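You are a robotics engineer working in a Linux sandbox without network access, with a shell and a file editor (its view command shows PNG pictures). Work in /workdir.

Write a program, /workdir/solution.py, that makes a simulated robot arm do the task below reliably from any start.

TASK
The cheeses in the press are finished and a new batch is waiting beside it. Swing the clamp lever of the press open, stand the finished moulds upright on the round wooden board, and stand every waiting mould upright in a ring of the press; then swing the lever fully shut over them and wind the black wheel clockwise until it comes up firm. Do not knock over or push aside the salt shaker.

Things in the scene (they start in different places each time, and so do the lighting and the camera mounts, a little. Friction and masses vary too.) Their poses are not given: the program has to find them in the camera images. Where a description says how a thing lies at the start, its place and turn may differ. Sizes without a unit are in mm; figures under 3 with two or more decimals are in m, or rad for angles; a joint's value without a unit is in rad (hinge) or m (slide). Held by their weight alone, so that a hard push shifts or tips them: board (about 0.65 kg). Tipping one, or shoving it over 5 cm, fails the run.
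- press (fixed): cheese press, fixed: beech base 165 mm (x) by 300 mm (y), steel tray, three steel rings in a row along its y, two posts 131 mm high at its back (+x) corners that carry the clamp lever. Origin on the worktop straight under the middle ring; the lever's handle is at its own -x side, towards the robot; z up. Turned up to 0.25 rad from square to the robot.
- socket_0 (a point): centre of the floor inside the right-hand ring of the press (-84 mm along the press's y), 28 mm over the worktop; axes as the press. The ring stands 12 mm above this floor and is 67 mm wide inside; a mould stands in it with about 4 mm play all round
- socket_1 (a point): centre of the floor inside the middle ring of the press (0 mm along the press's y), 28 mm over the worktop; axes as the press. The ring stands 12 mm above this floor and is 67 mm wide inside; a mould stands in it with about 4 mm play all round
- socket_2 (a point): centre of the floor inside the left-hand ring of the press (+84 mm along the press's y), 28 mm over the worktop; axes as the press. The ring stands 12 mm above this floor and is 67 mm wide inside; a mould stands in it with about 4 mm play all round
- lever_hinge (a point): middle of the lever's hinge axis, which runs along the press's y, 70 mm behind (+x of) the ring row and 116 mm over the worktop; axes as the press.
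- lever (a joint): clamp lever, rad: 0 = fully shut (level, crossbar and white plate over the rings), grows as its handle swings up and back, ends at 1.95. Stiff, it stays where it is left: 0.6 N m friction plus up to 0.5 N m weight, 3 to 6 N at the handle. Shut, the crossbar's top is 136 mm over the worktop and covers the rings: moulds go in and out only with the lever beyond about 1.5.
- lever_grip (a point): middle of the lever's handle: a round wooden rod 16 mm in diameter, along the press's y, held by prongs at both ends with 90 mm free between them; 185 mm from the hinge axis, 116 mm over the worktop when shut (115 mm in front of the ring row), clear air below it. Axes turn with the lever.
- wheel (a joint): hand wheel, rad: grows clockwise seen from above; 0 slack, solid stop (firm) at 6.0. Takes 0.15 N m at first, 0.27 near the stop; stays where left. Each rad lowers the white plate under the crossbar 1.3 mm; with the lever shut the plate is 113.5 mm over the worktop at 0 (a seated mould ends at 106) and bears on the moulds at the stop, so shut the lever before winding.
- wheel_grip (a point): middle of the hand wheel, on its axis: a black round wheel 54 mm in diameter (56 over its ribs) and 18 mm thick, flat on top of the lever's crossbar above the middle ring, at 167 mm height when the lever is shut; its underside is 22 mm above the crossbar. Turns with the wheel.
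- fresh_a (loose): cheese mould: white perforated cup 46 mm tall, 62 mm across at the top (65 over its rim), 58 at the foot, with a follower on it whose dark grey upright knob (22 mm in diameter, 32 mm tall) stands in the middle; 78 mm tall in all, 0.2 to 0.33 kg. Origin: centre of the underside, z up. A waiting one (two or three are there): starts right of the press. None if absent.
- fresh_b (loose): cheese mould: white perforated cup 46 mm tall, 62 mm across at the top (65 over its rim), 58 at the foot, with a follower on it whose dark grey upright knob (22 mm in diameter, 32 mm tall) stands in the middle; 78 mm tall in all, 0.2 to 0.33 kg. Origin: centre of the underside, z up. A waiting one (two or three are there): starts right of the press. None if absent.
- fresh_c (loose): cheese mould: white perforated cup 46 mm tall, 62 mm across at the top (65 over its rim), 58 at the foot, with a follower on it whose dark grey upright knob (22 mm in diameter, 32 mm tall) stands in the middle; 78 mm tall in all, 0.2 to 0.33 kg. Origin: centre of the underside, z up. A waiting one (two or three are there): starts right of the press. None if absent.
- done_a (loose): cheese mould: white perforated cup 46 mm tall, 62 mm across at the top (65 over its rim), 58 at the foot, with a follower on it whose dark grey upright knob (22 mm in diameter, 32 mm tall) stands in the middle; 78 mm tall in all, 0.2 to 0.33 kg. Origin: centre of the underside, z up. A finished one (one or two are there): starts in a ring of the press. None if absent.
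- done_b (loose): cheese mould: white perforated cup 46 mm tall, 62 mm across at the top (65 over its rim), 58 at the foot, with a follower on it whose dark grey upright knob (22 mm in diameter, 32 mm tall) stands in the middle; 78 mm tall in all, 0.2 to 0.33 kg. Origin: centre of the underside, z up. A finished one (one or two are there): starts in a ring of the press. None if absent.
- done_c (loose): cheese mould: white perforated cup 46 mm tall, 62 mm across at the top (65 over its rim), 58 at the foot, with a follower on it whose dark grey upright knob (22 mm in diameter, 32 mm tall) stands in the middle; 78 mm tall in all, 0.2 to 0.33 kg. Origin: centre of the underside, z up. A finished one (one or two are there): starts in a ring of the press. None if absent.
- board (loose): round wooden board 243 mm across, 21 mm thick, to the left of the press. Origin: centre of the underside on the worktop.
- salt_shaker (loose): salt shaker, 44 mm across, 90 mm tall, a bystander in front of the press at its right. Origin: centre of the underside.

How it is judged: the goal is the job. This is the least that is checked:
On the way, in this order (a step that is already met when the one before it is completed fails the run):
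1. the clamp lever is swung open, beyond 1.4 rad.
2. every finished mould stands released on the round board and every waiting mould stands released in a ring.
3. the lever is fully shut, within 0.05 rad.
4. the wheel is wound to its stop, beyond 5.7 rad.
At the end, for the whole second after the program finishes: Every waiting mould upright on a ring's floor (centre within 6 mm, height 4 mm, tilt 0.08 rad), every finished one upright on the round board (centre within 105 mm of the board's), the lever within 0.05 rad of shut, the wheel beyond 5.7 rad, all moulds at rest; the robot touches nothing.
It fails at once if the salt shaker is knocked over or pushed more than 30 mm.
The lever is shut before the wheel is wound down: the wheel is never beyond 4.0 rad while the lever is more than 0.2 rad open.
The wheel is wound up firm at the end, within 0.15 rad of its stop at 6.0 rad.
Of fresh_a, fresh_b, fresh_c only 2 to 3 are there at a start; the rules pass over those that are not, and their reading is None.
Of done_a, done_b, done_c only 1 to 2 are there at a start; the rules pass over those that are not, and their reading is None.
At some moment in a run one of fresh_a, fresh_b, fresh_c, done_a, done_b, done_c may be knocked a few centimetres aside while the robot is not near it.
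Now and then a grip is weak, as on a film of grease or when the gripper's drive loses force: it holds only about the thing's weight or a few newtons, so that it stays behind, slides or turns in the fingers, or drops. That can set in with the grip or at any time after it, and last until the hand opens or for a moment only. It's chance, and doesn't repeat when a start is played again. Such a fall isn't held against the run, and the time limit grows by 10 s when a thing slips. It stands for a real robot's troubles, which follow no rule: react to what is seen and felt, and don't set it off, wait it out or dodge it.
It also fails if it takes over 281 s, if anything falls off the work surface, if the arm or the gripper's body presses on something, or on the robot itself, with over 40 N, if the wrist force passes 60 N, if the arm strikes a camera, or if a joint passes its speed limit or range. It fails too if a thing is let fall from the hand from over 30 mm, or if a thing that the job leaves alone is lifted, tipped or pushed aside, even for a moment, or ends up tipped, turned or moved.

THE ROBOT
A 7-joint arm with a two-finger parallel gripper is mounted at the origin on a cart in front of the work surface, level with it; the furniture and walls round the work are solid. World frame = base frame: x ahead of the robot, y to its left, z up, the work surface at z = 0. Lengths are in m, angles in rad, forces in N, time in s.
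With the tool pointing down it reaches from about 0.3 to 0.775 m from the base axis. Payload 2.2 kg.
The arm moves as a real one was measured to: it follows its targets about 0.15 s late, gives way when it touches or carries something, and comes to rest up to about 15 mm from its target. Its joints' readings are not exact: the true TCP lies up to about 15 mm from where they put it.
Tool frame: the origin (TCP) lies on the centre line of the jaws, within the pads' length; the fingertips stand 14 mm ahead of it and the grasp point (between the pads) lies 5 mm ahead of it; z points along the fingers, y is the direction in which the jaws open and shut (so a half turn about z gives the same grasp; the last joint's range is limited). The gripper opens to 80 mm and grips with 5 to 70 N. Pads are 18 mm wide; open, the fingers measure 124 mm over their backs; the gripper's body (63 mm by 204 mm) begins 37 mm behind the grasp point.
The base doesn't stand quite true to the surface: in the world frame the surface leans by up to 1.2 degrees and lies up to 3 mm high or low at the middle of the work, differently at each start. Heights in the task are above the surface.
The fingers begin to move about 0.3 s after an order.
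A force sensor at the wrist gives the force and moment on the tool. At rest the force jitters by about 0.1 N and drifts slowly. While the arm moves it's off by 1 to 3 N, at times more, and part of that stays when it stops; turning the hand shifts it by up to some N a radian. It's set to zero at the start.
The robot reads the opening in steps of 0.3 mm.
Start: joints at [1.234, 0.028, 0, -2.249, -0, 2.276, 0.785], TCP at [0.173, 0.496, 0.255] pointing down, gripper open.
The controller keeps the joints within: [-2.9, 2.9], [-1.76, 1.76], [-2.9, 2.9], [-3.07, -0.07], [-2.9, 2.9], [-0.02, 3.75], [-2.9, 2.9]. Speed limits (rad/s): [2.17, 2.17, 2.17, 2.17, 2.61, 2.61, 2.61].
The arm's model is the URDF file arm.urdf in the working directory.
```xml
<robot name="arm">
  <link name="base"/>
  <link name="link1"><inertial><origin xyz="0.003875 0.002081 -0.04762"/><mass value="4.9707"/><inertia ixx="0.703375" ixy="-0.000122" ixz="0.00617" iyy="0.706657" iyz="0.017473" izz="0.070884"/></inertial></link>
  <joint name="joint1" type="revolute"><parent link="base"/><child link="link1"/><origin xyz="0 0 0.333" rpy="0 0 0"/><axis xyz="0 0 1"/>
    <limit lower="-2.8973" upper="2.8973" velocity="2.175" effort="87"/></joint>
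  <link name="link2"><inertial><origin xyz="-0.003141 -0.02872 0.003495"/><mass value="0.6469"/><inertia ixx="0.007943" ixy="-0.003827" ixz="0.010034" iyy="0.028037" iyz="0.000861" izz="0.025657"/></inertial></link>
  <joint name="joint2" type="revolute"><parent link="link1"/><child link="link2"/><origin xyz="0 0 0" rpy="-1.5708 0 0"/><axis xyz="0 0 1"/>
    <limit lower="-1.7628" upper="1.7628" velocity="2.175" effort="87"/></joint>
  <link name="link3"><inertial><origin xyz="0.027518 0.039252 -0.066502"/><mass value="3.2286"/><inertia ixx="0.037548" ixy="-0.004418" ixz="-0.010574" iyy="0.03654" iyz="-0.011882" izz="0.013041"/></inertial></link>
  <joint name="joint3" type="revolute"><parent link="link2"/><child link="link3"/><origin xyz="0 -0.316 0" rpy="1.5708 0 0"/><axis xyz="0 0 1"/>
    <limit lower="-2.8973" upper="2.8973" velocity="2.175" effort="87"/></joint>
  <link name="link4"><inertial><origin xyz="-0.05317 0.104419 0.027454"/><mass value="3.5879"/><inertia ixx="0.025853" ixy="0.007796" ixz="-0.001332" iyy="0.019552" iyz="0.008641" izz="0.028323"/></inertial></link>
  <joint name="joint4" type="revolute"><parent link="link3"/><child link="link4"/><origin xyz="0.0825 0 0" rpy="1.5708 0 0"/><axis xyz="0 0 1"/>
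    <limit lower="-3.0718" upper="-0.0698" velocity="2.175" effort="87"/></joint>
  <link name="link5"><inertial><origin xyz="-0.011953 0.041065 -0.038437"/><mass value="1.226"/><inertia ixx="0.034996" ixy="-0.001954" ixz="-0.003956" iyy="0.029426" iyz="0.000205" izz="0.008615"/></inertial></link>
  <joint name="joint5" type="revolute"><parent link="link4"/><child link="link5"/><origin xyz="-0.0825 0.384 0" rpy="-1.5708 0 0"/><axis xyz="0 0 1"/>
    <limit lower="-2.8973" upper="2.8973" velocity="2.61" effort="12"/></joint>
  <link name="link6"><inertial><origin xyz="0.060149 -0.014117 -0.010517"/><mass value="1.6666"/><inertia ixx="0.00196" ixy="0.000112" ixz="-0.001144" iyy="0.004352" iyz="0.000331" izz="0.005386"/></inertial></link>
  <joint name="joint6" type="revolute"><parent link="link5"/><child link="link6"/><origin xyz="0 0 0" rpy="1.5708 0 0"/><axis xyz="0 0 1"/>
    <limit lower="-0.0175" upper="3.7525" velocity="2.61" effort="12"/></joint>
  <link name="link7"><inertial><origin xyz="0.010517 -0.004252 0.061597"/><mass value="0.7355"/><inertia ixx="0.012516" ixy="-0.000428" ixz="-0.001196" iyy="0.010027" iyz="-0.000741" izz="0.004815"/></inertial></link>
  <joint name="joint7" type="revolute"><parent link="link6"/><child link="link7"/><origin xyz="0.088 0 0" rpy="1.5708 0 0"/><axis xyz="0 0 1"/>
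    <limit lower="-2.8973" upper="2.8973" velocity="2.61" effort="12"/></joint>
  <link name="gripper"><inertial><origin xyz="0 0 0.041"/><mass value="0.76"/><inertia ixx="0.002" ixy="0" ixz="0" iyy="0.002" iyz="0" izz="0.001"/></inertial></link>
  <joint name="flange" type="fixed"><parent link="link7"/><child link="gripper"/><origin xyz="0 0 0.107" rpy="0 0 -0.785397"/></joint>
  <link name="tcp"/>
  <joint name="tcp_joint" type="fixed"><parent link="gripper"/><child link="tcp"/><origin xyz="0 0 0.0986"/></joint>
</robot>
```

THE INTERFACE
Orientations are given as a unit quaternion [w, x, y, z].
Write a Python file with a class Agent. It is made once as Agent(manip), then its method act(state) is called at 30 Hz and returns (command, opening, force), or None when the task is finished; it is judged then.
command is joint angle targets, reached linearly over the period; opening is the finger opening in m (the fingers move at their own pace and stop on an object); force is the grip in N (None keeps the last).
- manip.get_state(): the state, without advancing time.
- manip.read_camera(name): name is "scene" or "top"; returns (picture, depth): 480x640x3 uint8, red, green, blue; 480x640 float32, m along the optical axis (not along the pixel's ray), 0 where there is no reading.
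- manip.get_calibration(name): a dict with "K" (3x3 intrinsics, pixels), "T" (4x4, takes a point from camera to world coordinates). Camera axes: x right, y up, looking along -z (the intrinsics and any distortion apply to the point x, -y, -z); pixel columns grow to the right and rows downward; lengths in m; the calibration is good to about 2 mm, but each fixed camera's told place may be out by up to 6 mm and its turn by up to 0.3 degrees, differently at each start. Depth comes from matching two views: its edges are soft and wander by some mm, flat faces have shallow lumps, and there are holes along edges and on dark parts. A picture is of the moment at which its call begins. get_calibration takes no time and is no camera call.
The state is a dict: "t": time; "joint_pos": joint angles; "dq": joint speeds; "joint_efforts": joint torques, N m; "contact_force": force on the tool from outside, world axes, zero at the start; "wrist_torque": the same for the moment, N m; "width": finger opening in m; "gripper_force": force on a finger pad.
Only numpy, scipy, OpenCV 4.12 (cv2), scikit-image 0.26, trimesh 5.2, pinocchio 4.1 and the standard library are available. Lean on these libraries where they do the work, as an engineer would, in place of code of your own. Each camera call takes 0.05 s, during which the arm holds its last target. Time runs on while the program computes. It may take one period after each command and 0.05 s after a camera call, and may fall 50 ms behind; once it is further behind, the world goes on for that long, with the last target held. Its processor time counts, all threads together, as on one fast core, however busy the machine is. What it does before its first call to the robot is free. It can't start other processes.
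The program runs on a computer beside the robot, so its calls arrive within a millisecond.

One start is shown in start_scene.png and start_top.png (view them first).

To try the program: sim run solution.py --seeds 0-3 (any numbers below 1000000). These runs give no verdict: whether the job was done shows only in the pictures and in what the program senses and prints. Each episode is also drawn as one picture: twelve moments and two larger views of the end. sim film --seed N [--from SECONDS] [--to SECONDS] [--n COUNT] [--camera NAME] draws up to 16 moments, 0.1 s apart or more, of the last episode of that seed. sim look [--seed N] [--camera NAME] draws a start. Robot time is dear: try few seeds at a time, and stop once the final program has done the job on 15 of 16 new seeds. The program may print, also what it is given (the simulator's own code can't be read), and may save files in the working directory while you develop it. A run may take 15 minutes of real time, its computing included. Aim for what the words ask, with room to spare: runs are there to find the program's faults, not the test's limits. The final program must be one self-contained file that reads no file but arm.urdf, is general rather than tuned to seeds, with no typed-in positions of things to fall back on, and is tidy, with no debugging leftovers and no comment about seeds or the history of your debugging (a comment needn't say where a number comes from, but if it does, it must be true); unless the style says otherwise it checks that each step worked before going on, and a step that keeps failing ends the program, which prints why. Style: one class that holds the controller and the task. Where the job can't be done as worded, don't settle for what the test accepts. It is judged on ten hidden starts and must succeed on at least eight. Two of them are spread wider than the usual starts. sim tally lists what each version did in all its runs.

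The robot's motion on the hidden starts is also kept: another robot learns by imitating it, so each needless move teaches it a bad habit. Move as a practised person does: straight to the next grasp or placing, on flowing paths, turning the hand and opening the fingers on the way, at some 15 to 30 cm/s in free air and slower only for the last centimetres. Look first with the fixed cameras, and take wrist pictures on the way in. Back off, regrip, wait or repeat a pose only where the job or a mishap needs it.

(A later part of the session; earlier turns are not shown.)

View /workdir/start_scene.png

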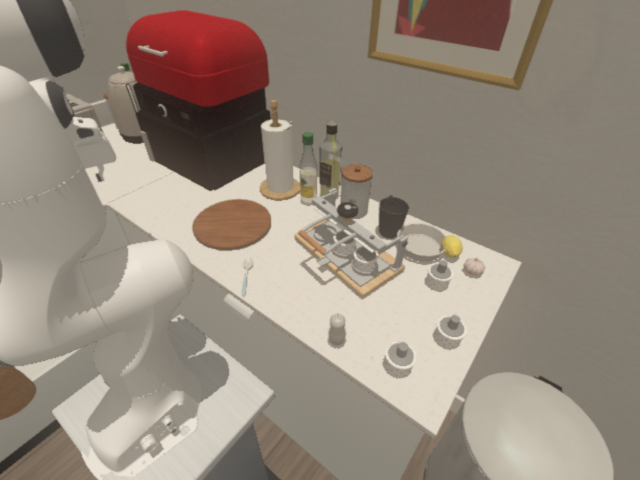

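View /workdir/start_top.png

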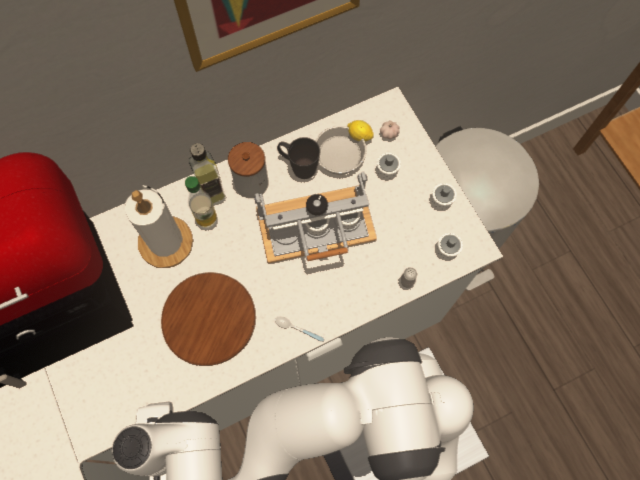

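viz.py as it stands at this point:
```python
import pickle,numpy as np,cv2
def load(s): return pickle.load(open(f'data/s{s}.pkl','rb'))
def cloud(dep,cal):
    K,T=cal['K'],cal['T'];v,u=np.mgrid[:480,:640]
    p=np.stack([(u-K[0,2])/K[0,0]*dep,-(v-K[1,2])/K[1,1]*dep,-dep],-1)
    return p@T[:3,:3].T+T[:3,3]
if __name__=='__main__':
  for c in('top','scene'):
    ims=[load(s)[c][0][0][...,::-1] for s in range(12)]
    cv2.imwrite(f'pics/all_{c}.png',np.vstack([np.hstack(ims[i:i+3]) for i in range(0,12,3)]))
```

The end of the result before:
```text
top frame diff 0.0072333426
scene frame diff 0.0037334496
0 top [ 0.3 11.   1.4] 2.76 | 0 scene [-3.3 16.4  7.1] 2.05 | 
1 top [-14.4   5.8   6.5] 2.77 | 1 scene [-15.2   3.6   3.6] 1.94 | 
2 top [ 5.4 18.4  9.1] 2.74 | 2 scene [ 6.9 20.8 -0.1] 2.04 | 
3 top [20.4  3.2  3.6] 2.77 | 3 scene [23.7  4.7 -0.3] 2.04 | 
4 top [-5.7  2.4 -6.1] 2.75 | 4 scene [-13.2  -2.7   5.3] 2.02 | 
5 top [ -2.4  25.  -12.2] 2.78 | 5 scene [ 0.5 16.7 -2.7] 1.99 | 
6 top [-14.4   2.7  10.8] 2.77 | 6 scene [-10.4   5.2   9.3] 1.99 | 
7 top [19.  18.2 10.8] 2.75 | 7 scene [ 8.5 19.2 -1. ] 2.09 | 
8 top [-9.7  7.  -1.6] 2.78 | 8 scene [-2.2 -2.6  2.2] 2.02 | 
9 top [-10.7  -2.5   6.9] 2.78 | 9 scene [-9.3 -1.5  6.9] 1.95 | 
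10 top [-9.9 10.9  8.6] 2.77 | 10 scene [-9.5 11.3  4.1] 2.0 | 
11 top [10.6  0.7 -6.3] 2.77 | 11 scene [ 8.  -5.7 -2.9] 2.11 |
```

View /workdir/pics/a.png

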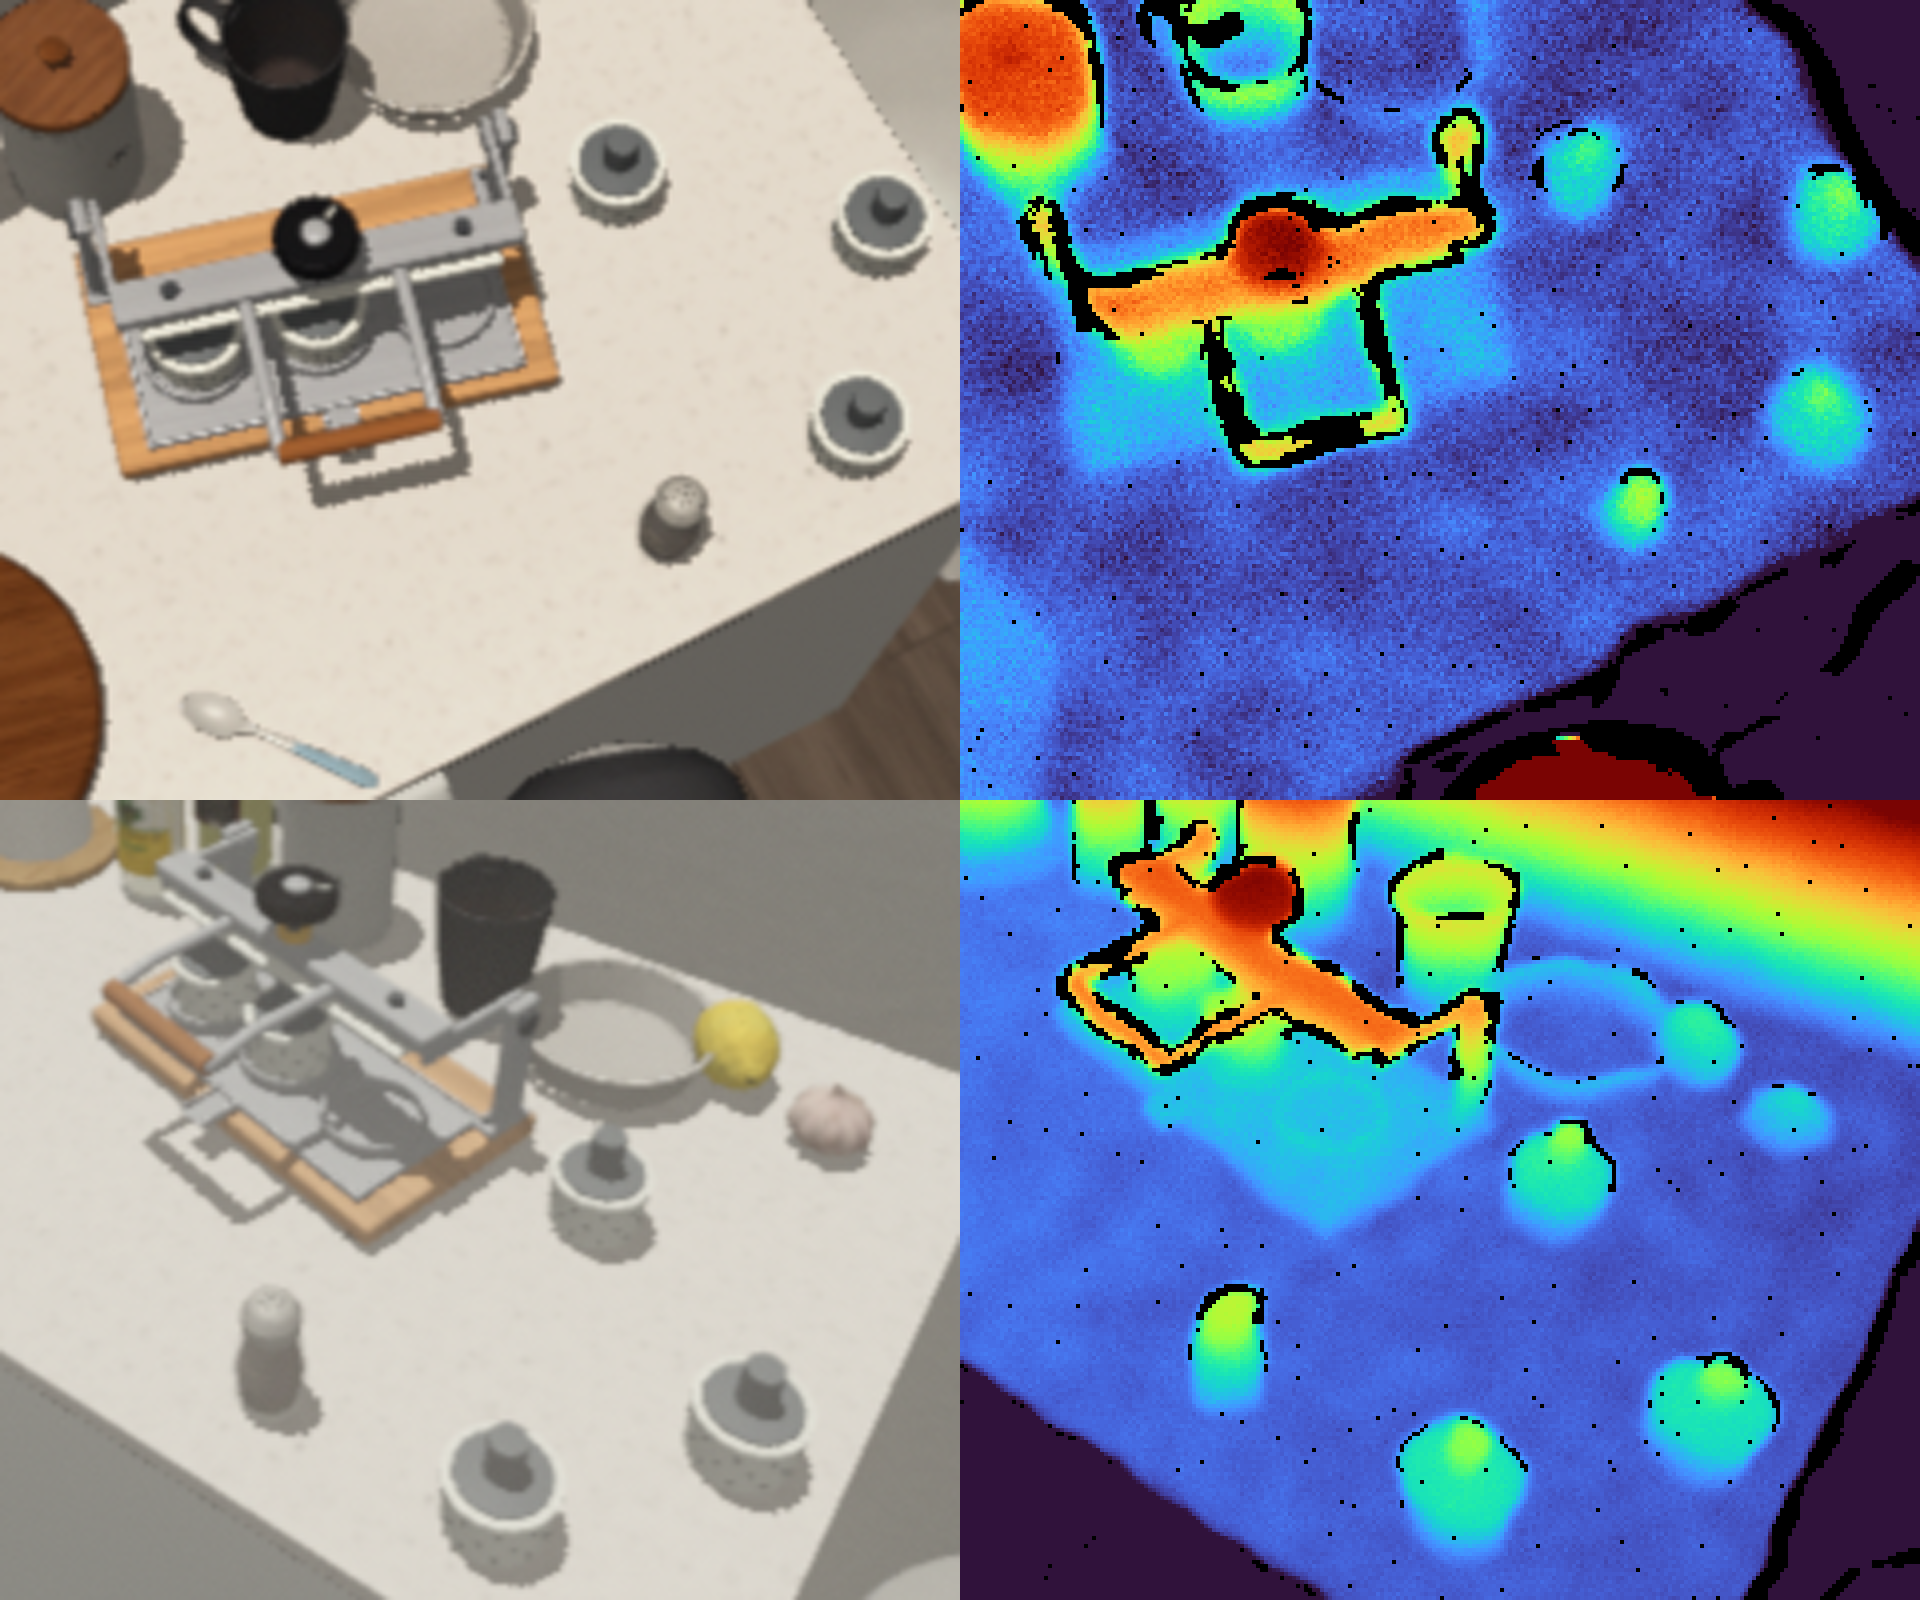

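```bash
cd /workdir; cat > v3.py <<'E'
from viz import *
from scipy import ndimage as ni
from scipy.spatial.transform import Rotation as R
def level(dep,cal):
    P=cloud(dep,cal)[dep>0]
    P=P[(abs(P[:,2])<.03)&(P[:,0]>.3)&(P[:,0]<.8)&(abs(P[:,1])<.5)]
    A=np.c_[P[:,0]-.5,P[:,1],np.ones(len(P))];m=np.ones(len(P),bool)
    for t in(.012,.008,.005,.005,.005,.005,.005):
        k=np.linalg.lstsq(A[m],P[m,2])[0];r=P[:,2]-A@k;m=abs(r)<t
    M=np.eye(4);M[:3,:3]=R.from_rotvec([-k[1],k[0],0]).as_matrix();M[:3,3]=np.array([.5,0,0])-M[:3,:3]@[.5,0,k[2]]
    return dict(K=cal['K'],T=M@cal['T'])
def proj(p,cal):
    K,T=cal['K'],cal['T'];c=(p-T[:3,3])@T[:3,:3]
    return np.stack([K[0,2]+K[0,0]*c[...,0]/-c[...,2],K[1,2]+K[1,1]*c[...,1]/c[...,2]],-1)
def ortho(im,cal,pose,z,ext=.18,res=.0005):
    g=np.arange(-ext,ext,res)+res/2;X,Y=np.meshgrid(-g,-g,indexing='ij');c,s=np.cos(pose[2]),np.sin(pose[2])
    uv=proj(np.stack([pose[0]+c*X-s*Y,pose[1]+s*X+c*Y,X*0+z],-1),cal).astype(np.float32)
    return cv2.remap(im,uv[...,0],uv[...,1],cv2.INTER_CUBIC)
if __name__=='__main__':
  acc={}
  for s in range(12):
    d=load(s)
    for c in('top','scene'):
        im,dep=d[c][0];cal=level(dep,d[c+'_cal']);P=cloud(dep,cal)
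        m=(dep>0)&(abs(P[...,2]-.172)<.012)&(im.max(-1)<75)&(P[...,0]<.66)&(P[...,0]>.35)&(abs(P[...,1])<.15)
        w=np.median(P[m],0)
        b=P[(dep>0)&(abs(P[...,2]-.134)<.008)&(np.linalg.norm(P[...,:2]-w[:2],axis=-1)<.16)&(abs(P[...,0]-w[0])<.06)][:,:2]
        q=b
        for t in(.03,.025,.022,.022):
            k=np.polyfit(q[:,1]-w[1],q[:,0],1);q=b[abs(np.polyval(k,b[:,1]-w[1])-b[:,0])<t]
        pose=[w[0],w[1],-np.arctan(k[0])];print(s,c,w.round(4),k.round(3))
        for z in(.02,.136):acc.setdefault((c,z),[]).append(ortho(im,cal,pose,z))
  cv2.imwrite('pics/a.png',np.vstack([np.hstack([np.mean(acc[c,z],0) for z in(.02,.136)]) for c in('top','scene')])[...,::-1])
  d=load(0);H=np.zeros((200,300))
  for c in('top','scene'):
    im,dep=d[c][0];cal=level(dep,d[c+'_cal']);P=cloud(dep,cal)[dep>0]
    i=((1.1-P[:,0])/.005).astype(int);j=((.9-P[:,1])/.005).astype(int);m=(i>=0)&(i<200)&(j>=0)&(j<300)
    np.maximum.at(H,(i[m],j[m]),P[m,2]+.02)
  h=cv2.resize(cv2.applyColorMap(np.clip(H/.5*255,0,255).astype(np.uint8),cv2.COLORMAP_TURBO),None,fx=4,fy=4,interpolation=0)
  h[::80]=128;h[:,::80]=128
  cv2.imwrite('pics/b.png',h)
E
python3 v3.py
```

View /workdir/pics/a.png

View /workdir/pics/b.png

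```text
0 top [ 0.5658 -0.0236  0.1753] [0.217 0.572]
0 scene [ 0.5549 -0.0393  0.1754] [0.235 0.558]
1 top [0.553  0.0554 0.1748] [-0.216  0.551]
1 scene [0.5526 0.0517 0.1778] [-0.233  0.553]
2 top [0.5483 0.0077 0.1736] [0.159 0.551]
2 scene [0.5429 0.0085 0.1785] [0.179 0.539]
3 top [0.5355 0.0029 0.1748] [0.009 0.54 ]
3 scene [ 5.339e-01 -2.000e-04  1.783e-01] [-0.041  0.534]
4 top [ 0.5582 -0.0166  0.1732] [0.237 0.562]
4 scene [ 0.5536 -0.0278  0.1776] [0.195 0.552]
5 top [0.5645 0.0478 0.1733] [0.104 0.573]
5 scene [0.5675 0.0421 0.1756] [0.09  0.571]
6 top [0.5614 0.0162 0.1745] [0.061 0.561]
6 scene [0.5579 0.0031 0.1781] [0.064 0.555]
7 top [0.5796 0.0287 0.1745] [0.131 0.584]
7 scene [0.5758 0.0191 0.1762] [0.128 0.575]
8 top [0.5492 0.0561 0.1737] [-0.122  0.552]
8 scene [0.548  0.0493 0.1786] [-0.146  0.551]
9 top [0.5806 0.0195 0.1736] [-0.121  0.58 ]
9 scene [0.5645 0.0046 0.1764] [-0.146  0.565]
10 top [0.5687 0.0067 0.1739] [0.192 0.575]
10 scene [ 0.5731 -0.002   0.175 ] [0.17  0.576]
11 top [0.5482 0.0189 0.169 ] [0.219 0.551]
11 scene [0.5389 0.0039 0.173 ] [0.219 0.543]
[ WARN:0@13.383] global loadsave.cpp:1063 imwrite_ Unsupported depth image for selected encoder is fallbacked to CV_8U.
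```

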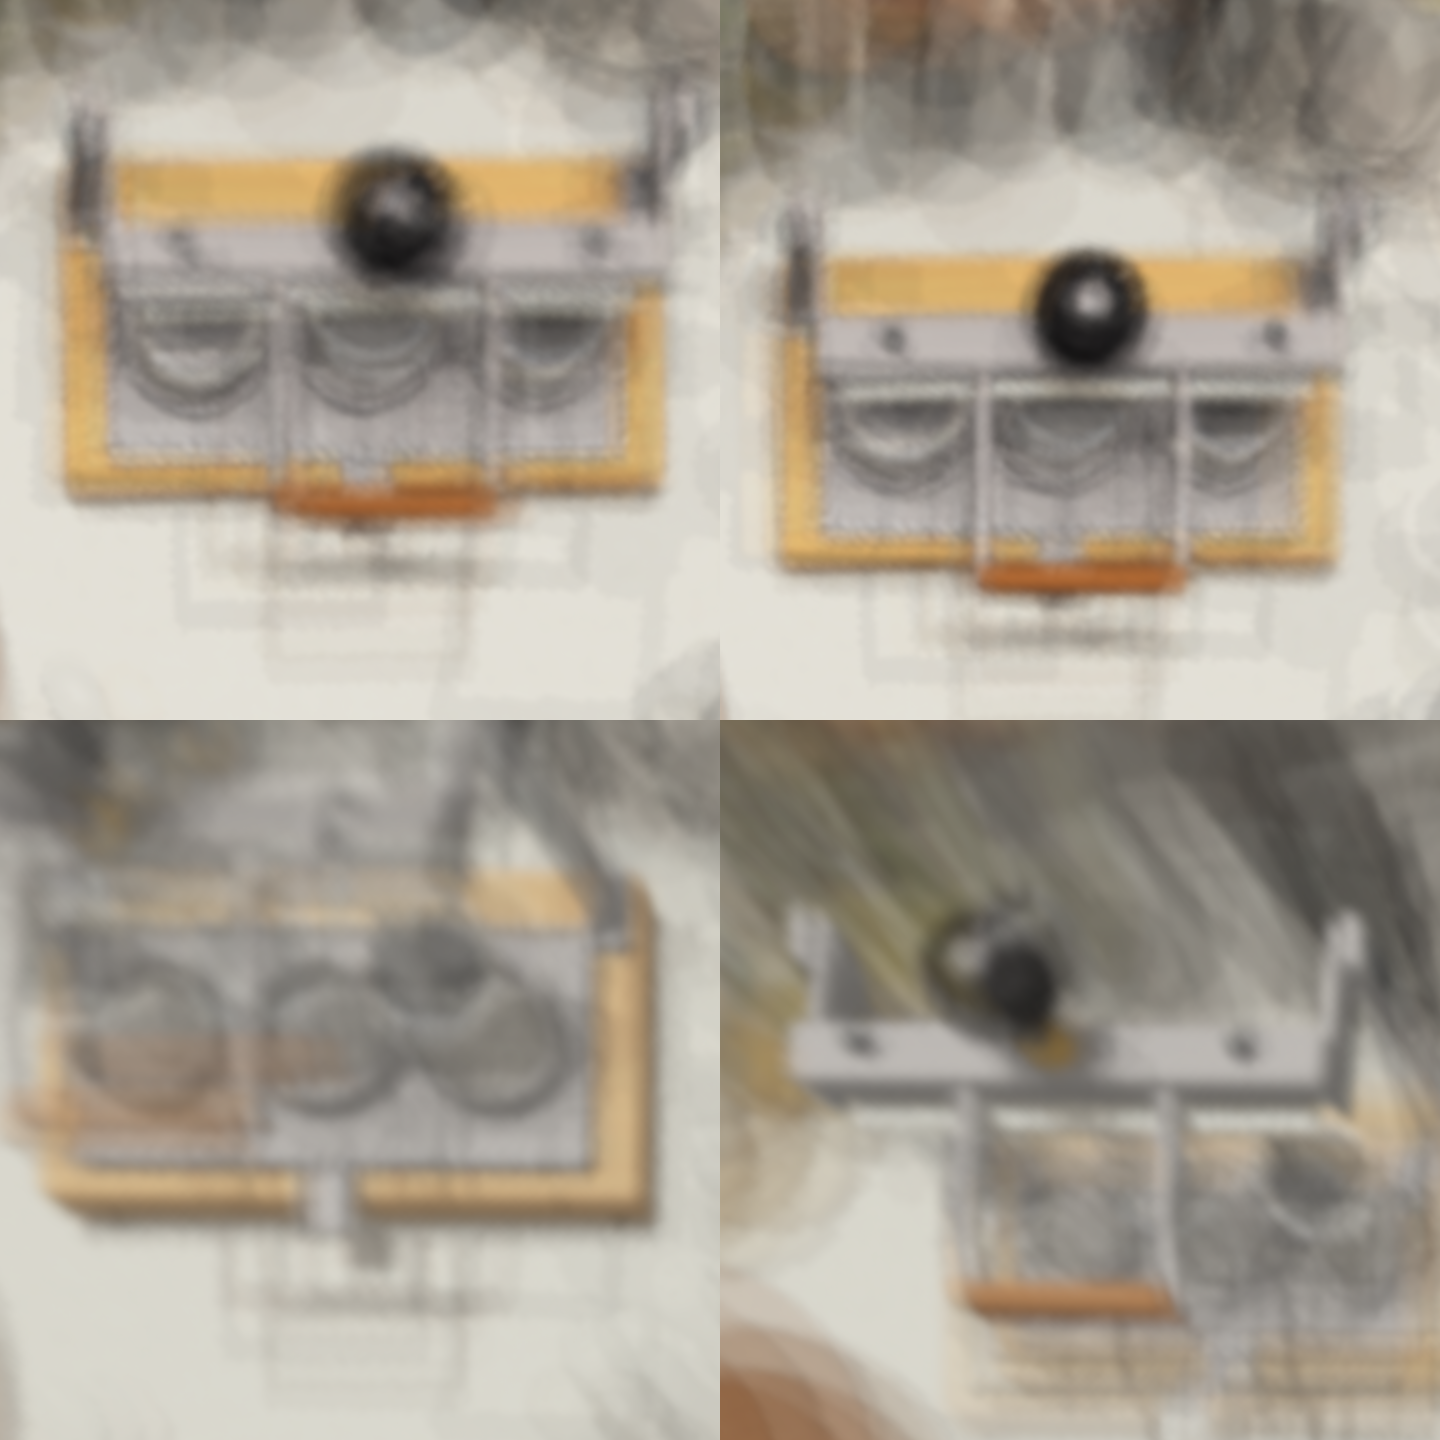

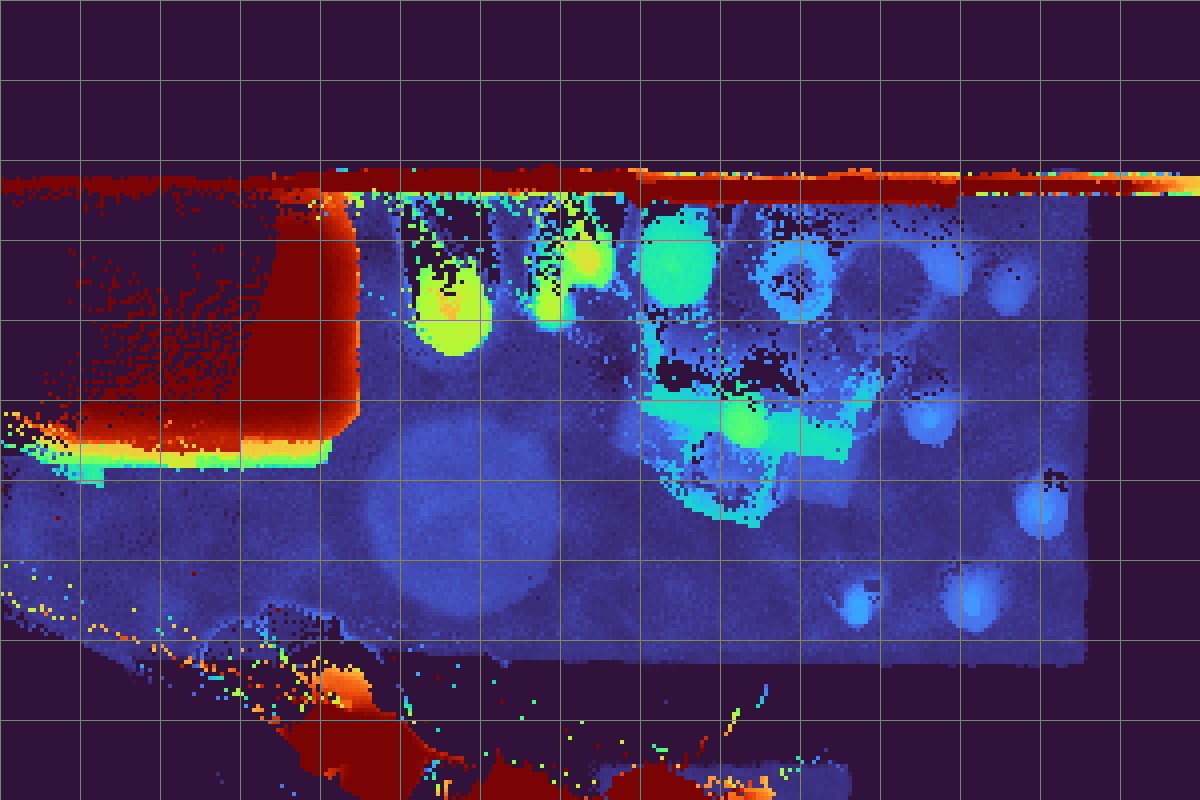

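```bash
cd /workdir; cat > probe.py <<'E'
import numpy as np, pickle, pinocchio as pin
from scipy.spatial.transform import Rotation as R, Slerp
def rot(yaw,lean=0,spin=0):
    return (R.from_euler('z',yaw)*R.from_euler('y',-lean)*R.from_euler('z',spin)*R.from_euler('x',np.pi)).as_matrix()
class Agent:
    def __init__(s,m):
        s.m=m;s.mod=pin.buildModelFromUrdf('arm.urdf');s.dat=s.mod.createData();s.f=s.mod.getFrameId('tcp');s.g=s.run();s.log=[];s.fr=[]
    def fk(s,q):
        pin.framesForwardKinematics(s.mod,s.dat,q);M=s.dat.oMf[s.f];return M.translation.copy(),M.rotation.copy()
    def ik(s,p,Rm,q):
        q=q.copy()
        for i in range(4):
            a,b=s.fk(q);e=np.r_[p-a,pin.log3(Rm@b.T),-q[2]]
            J=np.vstack([pin.computeFrameJacobian(s.mod,s.dat,q,s.f,pin.LOCAL_WORLD_ALIGNED),np.eye(7)[2]]);J[6]*=.1;e[6]*=.005
            q+=np.linalg.solve(J.T@J+1e-5*np.eye(7),J.T@e)
        return q
    def snap(s,tag):
        st=s.m.get_state()
        s.fr.append(dict(tag=tag,st=st,scene=s.m.read_camera('scene'),top=s.m.read_camera('top')))
    def run(s):
        s.q=s.st['joint_pos'].copy();s.w=.08;s.snap('start')
        for p,Rm,w in [((.40,.02,.2),rot(0,.55,np.pi/2),.06),((.38,.02,.15),rot(0,.55,np.pi/2),.06),((.6,.02,.3),rot(0,.4,np.pi/2),.06),((.55,.08,.23),rot(0),.06),((.55,-.08,.23),rot(0),.06),((.45,.3,.1),rot(0),.022),((.38,-.33,.22),rot(0),.06),((.38,-.33,.13),rot(0),.06),((.57,-.35,.13),rot(-.5),.06),((.57,-.35,.13),rot(.5),.06),((.575,-.35,.13),rot(.5),.06)]:
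            a,b=s.fk(s.q);sl=Slerp([0,1],R.from_matrix([b,Rm]));s.w=w
            n=int(30*max(.7,np.linalg.norm(a-p)/.2,np.linalg.norm(pin.log3(Rm@b.T))/.9))
            for i in range(1,n+1):
                u=i/n;u=u*u*(3-2*u);s.q=s.ik(a+(p-a)*u,sl(u).as_matrix(),s.q);yield
                if i==int(n*.7):s.snap('mov')
            for i in range(24):yield
            s.snap('rest');print(s.q.round(2),((s.st['joint_pos']-s.q)*1e3).round(1),((s.fk(s.st['joint_pos'])[0]-p)*1e3).round(1),s.st['contact_force'].round(1),s.st['wrist_torque'].round(2))
        pickle.dump(dict(log=s.log,fr=s.fr,**{c+'_cal':s.m.get_calibration(c) for c in('top','scene')}),open('data/p_%.5f.pkl'%s.m.get_calibration('top')['T'][0][3],'wb'))
    def act(s,st):
        s.st=st
        try: next(s.g)
        except StopIteration: return None
        s.log.append((st,s.q.copy()));return s.q,s.w,20
E
python3 - <<'E'
from probe import *
a=Agent(None)
for x in(.38,.40,.44):
  for yaw in(-.3,0,.3):
    q=np.array([0,-.3,0,-2.7,0,2.6,-.785])
    for i in range(30):q=a.ik(np.array([x,0.02-.115*yaw,.116]),rot(yaw,.55*min(1,i/20),np.pi/2),q)
    print(x,yaw,q.round(2))
E
time sim run probe.py --seeds 0-1
```

```text
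0.38 -0.3 [ 0.05  0.02  0.   -2.71 -2.14  2.93  1.67]
0.38 0 [ 0.02  0.06  0.   -2.62 -2.99  3.05  2.23]
0.38 0.3 [ 0.06  0.03 -0.   -2.7   2.33  2.97 -3.33]
0.4 -0.3 [ 0.04  0.06  0.   -2.66 -2.11  2.94  1.63]
0.4 0 [ 0.02  0.11  0.   -2.55 -2.98  3.07  2.21]
0.4 0.3 [ 0.07  0.07 -0.   -2.64  2.29  2.98 -3.28]
0.44 -0.3 [ 0.03  0.15 -0.   -2.55 -2.02  2.95  1.53]
0.44 0 [ 0.01  0.19  0.   -2.42 -2.95  3.12  2.17]
0.44 0.3 [ 0.07  0.15  0.   -2.53  2.18  3.   -3.17]
seed 0: stopped at 27.00 s: the program stopped with an error, or used up its computing time (27.0 s)
  peaks (forces smoothed over 0.04 s; joint_speed as a share of its limit): {'wrist_N': 9.89, 'joint_speed': 1.01}
  printed:
    Traceback (most recent call last):
      File "/workdir/probe.py", line 33, in act
        try: next(s.g)
             ~~~~^^^^^
      File "/workdir/probe.py", line 30, in run
        pickle.dump(dict(log=s.log,fr=s.fr,**{c+'_cal':s.m.get_calibration(c) for c in('top','scene')}),open('data/p_%.5f.pkl'%s.m.get_calibration('top')['T'][0][3],'wb'))
        ~~~~~~~~~~~^^^^^^^^^^^^^^^^^^^^^^^^^^^^^^^^^^^^^^^^^^^^^^^^^^^^^^^^^^^^^^^^^^^^^^^^^^^^^^^^^^^^^^^^^^^^^^^^^^^^^^^^^^^^^^^^^^^^^^^^^^^^^^^^^^^^^^^^^^^^^^^^^^^^^^^^
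    OSError: [Errno 27] File too large
    [-0.22 -0.16 -0.   -2.73 -1.88  3.26  0.91] [ 13.6  -3.  -13.3 -13.7  26.9 -19.4 -36.6] [-2.  -1.9 -3.2] [-0.6  0.1 -0.1] [-0.01  0.81  0.01]
    [-0.   -0.03 -0.   -2.62 -2.9   3.15  2.11] [-10.2   5.7  -2.8   2.   27.2  20.6 -43. ] [-3.7 -1.4 -1.7] [-0.4  0.1 -0. ] [-0.04  0.8   0.01]
    [ 0.03  0.04 -0.   -2.25 -0.03  2.69 -0.73] [ -0.8   0.4  -1.  -17.  -24.9  33.8  31.1] [-0.7 -1.  -3.3] [-0.2  0.1 -0. ] [-0.03  0.62  0.02]
    [ 0.14  0.15 -0.   -2.16 -0.    2.31  0.93] [ -4.   -6.6   1.5 -23.1 -16.9  39.4 -18.6] [-0.2 -2.8 -2.6] [ 0.9 -1.   0.2] [-0.02 -0.02 -0.02]
    [-0.14  0.15 -0.   -2.16 -0.    2.31  0.64] [  8.1  -6.6  -6.9 -21.4 -16.9  34.6  17.1] [-1.  -0.7 -2.4] [ 1.1 -1.  -0. ] [-0.03 -0.01 -0.02]
    [ 0.59  0.37  0.   -2.25 -0.    2.62  1.37] [-12.8  -2.5  10.8  -4.8 -13.2 -12.1 -17.1] [-3.  -3.2 -1.4] [ 0.8 -0.8  0. ] [ 0.01 -0.07 -0.01]
    [-0.72  0.03 -0.   -2.35 -0.    2.38  0.07] [ 17.6  -4.5 -16.4 -20.6 -13.2  39.8  20.7] [-0.3 -0.1 -2.7] [ 0.8 -0.9  0.1] [-0.02 -0.   -0.01]
    [-0.72  0.22 -0.   -2.39 -0.    2.61  0.07] [ 17.2   4.7 -16.4   1.9 -13.2 -13.2  20.7] [-2.4  1.4 -2.8] [ 0.9 -0.7  0.2] [-0.05 -0.06 -0.  ]
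    [-0.55  0.61 -0.   -1.73  0.    2.34  0.73] [ -4.6  -3.5   4.7 -21.2 -13.3  39.8 -18.9] [-0.5 -0.8 -3. ] [ 0.8 -1.2  0.1] [-0.04 -0.03 -0.01]
    [-0.55  0.61  0.   -1.73 -0.    2.34 -0.27] [ -4.5  -3.5   4.6 -21.2 -13.2  39.7  20.9] [-0.5 -0.8 -3. ] [ 0.5 -0.1  0.1] [-0.01  0.02 -0.01]
    [-0.55  0.62  0.   -1.71 -0.    2.34 -0.26] [ -5.7  -8.4   4.7 -26.6 -13.2  40.3  17. ] [-1.8 -1.  -1.9] [ 0.4 -0.5 -0. ] [-0.03  0.01 -0.01]
seed 1: stopped at 27.00 s: the program stopped with an error, or used up its computing time (27.0 s)
  peaks (forces smoothed over 0.04 s; joint_speed as a share of its limit): {'wrist_N': 22.93, 'joint_speed': 1.01}
  printed:
    Traceback (most recent call last):
      File "/workdir/probe.py", line 33, in act
        try: next(s.g)
             ~~~~^^^^^
      File "/workdir/probe.py", line 30, in run
        pickle.dump(dict(log=s.log,fr=s.fr,**{c+'_cal':s.m.get_calibration(c) for c in('top','scene')}),open('data/p_%.5f.pkl'%s.m.get_calibration('top')['T'][0][3],'wb'))
        ~~~~~~~~~~~^^^^^^^^^^^^^^^^^^^^^^^^^^^^^^^^^^^^^^^^^^^^^^^^^^^^^^^^^^^^^^^^^^^^^^^^^^^^^^^^^^^^^^^^^^^^^^^^^^^^^^^^^^^^^^^^^^^^^^^^^^^^^^^^^^^^^^^^^^^^^^^^^^^^^^^^
    OSError: [Errno 27] File too large
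    [-0.22 -0.16 -0.   -2.73 -1.88  3.26  0.91] [ 13.6  -2.9 -13.3 -13.7  26.9 -19.4 -36.6] [-2.  -1.9 -3.2] [-0.2  0.4  0.3] [-0.01  0.8   0.  ]
    [-0.   -0.03 -0.   -2.62 -2.9   3.15  2.11] [-10.2   5.7  -2.7   2.   27.2  20.5 -43. ] [-3.7 -1.3 -1.8] [-0.1  0.4  0.5] [-0.03  0.77  0.01]
    [ 0.03  0.04 -0.   -2.25 -0.03  2.69 -0.73] [ -0.9   0.4  -1.  -17.  -24.9  33.8  31.1] [-0.7 -1.  -3.3] [-0.2  0.2  0.3] [-0.03  0.6   0.  ]
    [ 0.14  0.15 -0.   -2.16 -0.    2.31  0.93] [ -4.   -6.6   1.6 -23.1 -16.9  39.5 -18.5] [-0.2 -2.8 -2.7] [-0.8 -0.  -0.1] [ 0.01  0.02 -0.01]
    [-0.14  0.15 -0.   -2.16 -0.    2.31  0.64] [  8.1  -6.6  -6.9 -21.4 -16.9  34.6  17.1] [-1.  -0.7 -2.4] [-0.9 -0.1  0. ] [-0.    0.02 -0.01]
    [ 0.59  0.37  0.   -2.25 -0.    2.62  1.37] [-12.8  -2.5  10.8  -4.8 -13.2 -12.  -17.1] [-3.  -3.2 -1.4] [-1.   0.2  0. ] [ 0.03 -0.03 -0.  ]
    [-0.72  0.03 -0.   -2.35 -0.    2.38  0.07] [ 18.2  -4.4 -16.6 -20.6  -0.5  39.8  15.1] [ 0.3  0.6 -2.7] [-0.9 -0.2 -0. ] [-0.01  0.03 -0.01]
    [-0.72  0.22 -0.   -2.39 -0.    2.61  0.07] [ 17.9   4.7 -16.6   1.9  -0.5 -13.1  15.1] [-2.   1.8 -2.8] [-0.9 -0.1  0.3] [-0.04 -0.02 -0.01]
    [-0.55  0.61 -0.   -1.73  0.    2.34  0.73] [ -4.4  -3.5   4.3 -21.3  -0.5  39.9 -24.6] [-0.1 -0.1 -3. ] [-1.2  0.5  0.1] [-0.01  0.02 -0.01]
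    [-0.55  0.61  0.   -1.73 -0.    2.34 -0.27] [ -4.3  -3.5   4.2 -21.3  -0.5  39.8  15.1] [-0.1 -0.1 -3. ] [-0.4 -0.   0.1] [-0.03  0.04  0.  ]
    [-0.55  0.62  0.   -1.71 -0.    2.34 -0.26] [ -5.4  -8.4   4.3 -26.6  -0.5  40.2  11.3] [-1.3 -0.1 -1.9] [-0.5 -0.   0. ] [-0.02  0.04 -0.  ]
seed 0 drawn, picture: /workdir/pics/film_14_0.png
seed 1 drawn, picture: /workdir/pics/film_14_1.png
2 run

real	2m55.459s
user	0m0.078s
sys	0m0.016s
```

```bash
cd /workdir; python3 - <<'E'
s=open('probe.py').read()
a=s.index('    def ik');b=s.index('    def snap')
s=s[:a]+'''    def ik(s,p,Rm,q):
        q=q.copy();W=np.array([0,0,1,0,2,0,0.])
        for i in range(3):
            a,b=s.fk(q);e=np.r_[p-a,pin.log3(Rm@b.T)]
            J=pin.computeFrameJacobian(s.mod,s.dat,q,s.f,pin.LOCAL_WORLD_ALIGNED)
            q+=np.linalg.solve(J.T@J+1e-5*np.diag(W+1),J.T@e-1e-5*W*q)
        return q
'''+s[b:]
s=s.replace("s.fr.append(dict(tag=tag,st=st,scene=s.m.read_camera('scene'),top=s.m.read_camera('top')))","s.fr.append(dict(tag=tag,st=st,scene=s.m.read_camera('scene'),top=s.m.read_camera('top') if tag!='mov' else None))")
a=s.index('        pickle.dump');b=s.index('    def act')
s=s[:a]+'''        k='data/p%.4f'%s.m.get_calibration('top')['T'][0][3]
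        pickle.dump(dict(log=s.log,**{c+'_cal':s.m.get_calibration(c) for c in('top','scene')}),open(k+'.pkl','wb'))
        for i,f in enumerate(s.fr):pickle.dump(f,open(k+'_%02d.pkl'%i,'wb'))
'''+s[b:]
open('probe.py','w').write(s)
from probe import *
a=Agent(None)
for lean in(.45,.55):
 for x in(.38,.40,.42,.44):
  for yaw in(-.3,0,.3):
    q=np.array([0,-.3,0,-2.7,0,2.6,-.785]);p=np.array([x,0.02-.115*yaw,.116])
    for i in range(30):q=a.ik(p,rot(yaw,lean*min(1,i/20),np.pi/2),q)
    print(lean,x,yaw,q.round(2),((a.fk(q)[0]-p)*1e3).round(2))
E
```

View /workdir/pics/film_14_1.png

```text
0.45 0.38 -0.3 [-0.06  0.03  0.05 -2.72 -1.89  3.01  1.37] [0.1  0.15 0.33]
0.45 0.38 0 [-1.75  0.7   1.45 -2.8  -2.    2.6   0.66] [0.09 0.   0.12]
0.45 0.38 0.3 [ 0.3   0.04 -0.17 -2.7   2.05  3.05 -2.99] [ 0.15 -0.17  0.36]
0.45 0.4 -0.3 [-0.08  0.07  0.07 -2.67 -1.83  3.01  1.31] [0.11 0.13 0.31]
0.45 0.4 0 [ 0.16  0.11 -0.07 -2.94  0.09  3.5  -0.79] [ 0.   -0.01 -0.  ]
0.45 0.4 0.3 [ 0.37  0.08 -0.24 -2.66  1.97  3.04 -2.9 ] [ 0.16 -0.14  0.33]
0.45 0.42 -0.3 [ 1.27  0.26 -0.96 -2.85  0.27  3.37 -0.39] [ 0.05 -0.03 -0.14]
0.45 0.42 0 [ 0.16  0.14 -0.08 -2.89  0.08  3.47 -0.78] [ 0.   -0.01 -0.  ]
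0.45 0.42 0.3 [-0.95  0.2   0.74 -2.86 -0.34  3.42 -0.98] [ 0.03  0.04 -0.14]
0.45 0.44 -0.3 [ 1.17  0.28 -0.9  -2.8   0.21  3.35 -0.36] [ 0.04 -0.02 -0.11]
0.45 0.44 0 [ 0.16  0.17 -0.09 -2.83  0.06  3.44 -0.77] [ 0.   -0.01 -0.  ]
0.45 0.44 0.3 [-0.91  0.24  0.74 -2.81 -0.25  3.39 -1.05] [ 0.03  0.03 -0.1 ]
0.55 0.38 -0.3 [-0.01  0.02  0.06 -2.72 -2.14  2.93  1.66] [0.07 0.19 0.25]
0.55 0.38 0 [-1.83  0.99  1.42 -2.85 -2.2   2.38  0.62] [0.06 0.   0.13]
0.55 0.38 0.3 [ 0.2   0.03 -0.14 -2.7   2.32  2.97 -3.32] [ 0.11 -0.22  0.24]
0.55 0.4 -0.3 [-0.12  0.06  0.16 -2.66 -2.1   2.93  1.61] [0.08 0.17 0.23]
0.55 0.4 0 [ 0.14  0.18 -0.05 -2.97  0.07  3.69 -0.77] [ 0.   -0.01 -0.  ]
0.55 0.4 0.3 [ 0.4   0.07 -0.33 -2.65  2.26  2.96 -3.24] [ 0.13 -0.19  0.21]
0.55 0.42 -0.3 [ 1.17  0.3  -0.8  -2.87  0.38  3.53 -0.44] [ 0.02 -0.04 -0.1 ]
0.55 0.42 0 [ 0.14  0.2  -0.06 -2.91  0.07  3.66 -0.77] [ 0.   -0.01 -0.  ]
0.55 0.42 0.3 [-0.76  0.24  0.51 -2.88 -0.42  3.59 -0.95] [ 0.01  0.04 -0.07]
0.55 0.44 -0.3 [ 1.13  0.33 -0.8  -2.82  0.32  3.5  -0.4 ] [ 0.02 -0.03 -0.08]
0.55 0.44 0 [ 0.14  0.22 -0.06 -2.85  0.06  3.62 -0.77] [ 0.   -0.01 -0.  ]
0.55 0.44 0.3 [-0.79  0.27  0.57 -2.83 -0.36  3.56 -0.99] [ 0.01  0.04 -0.07]
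```

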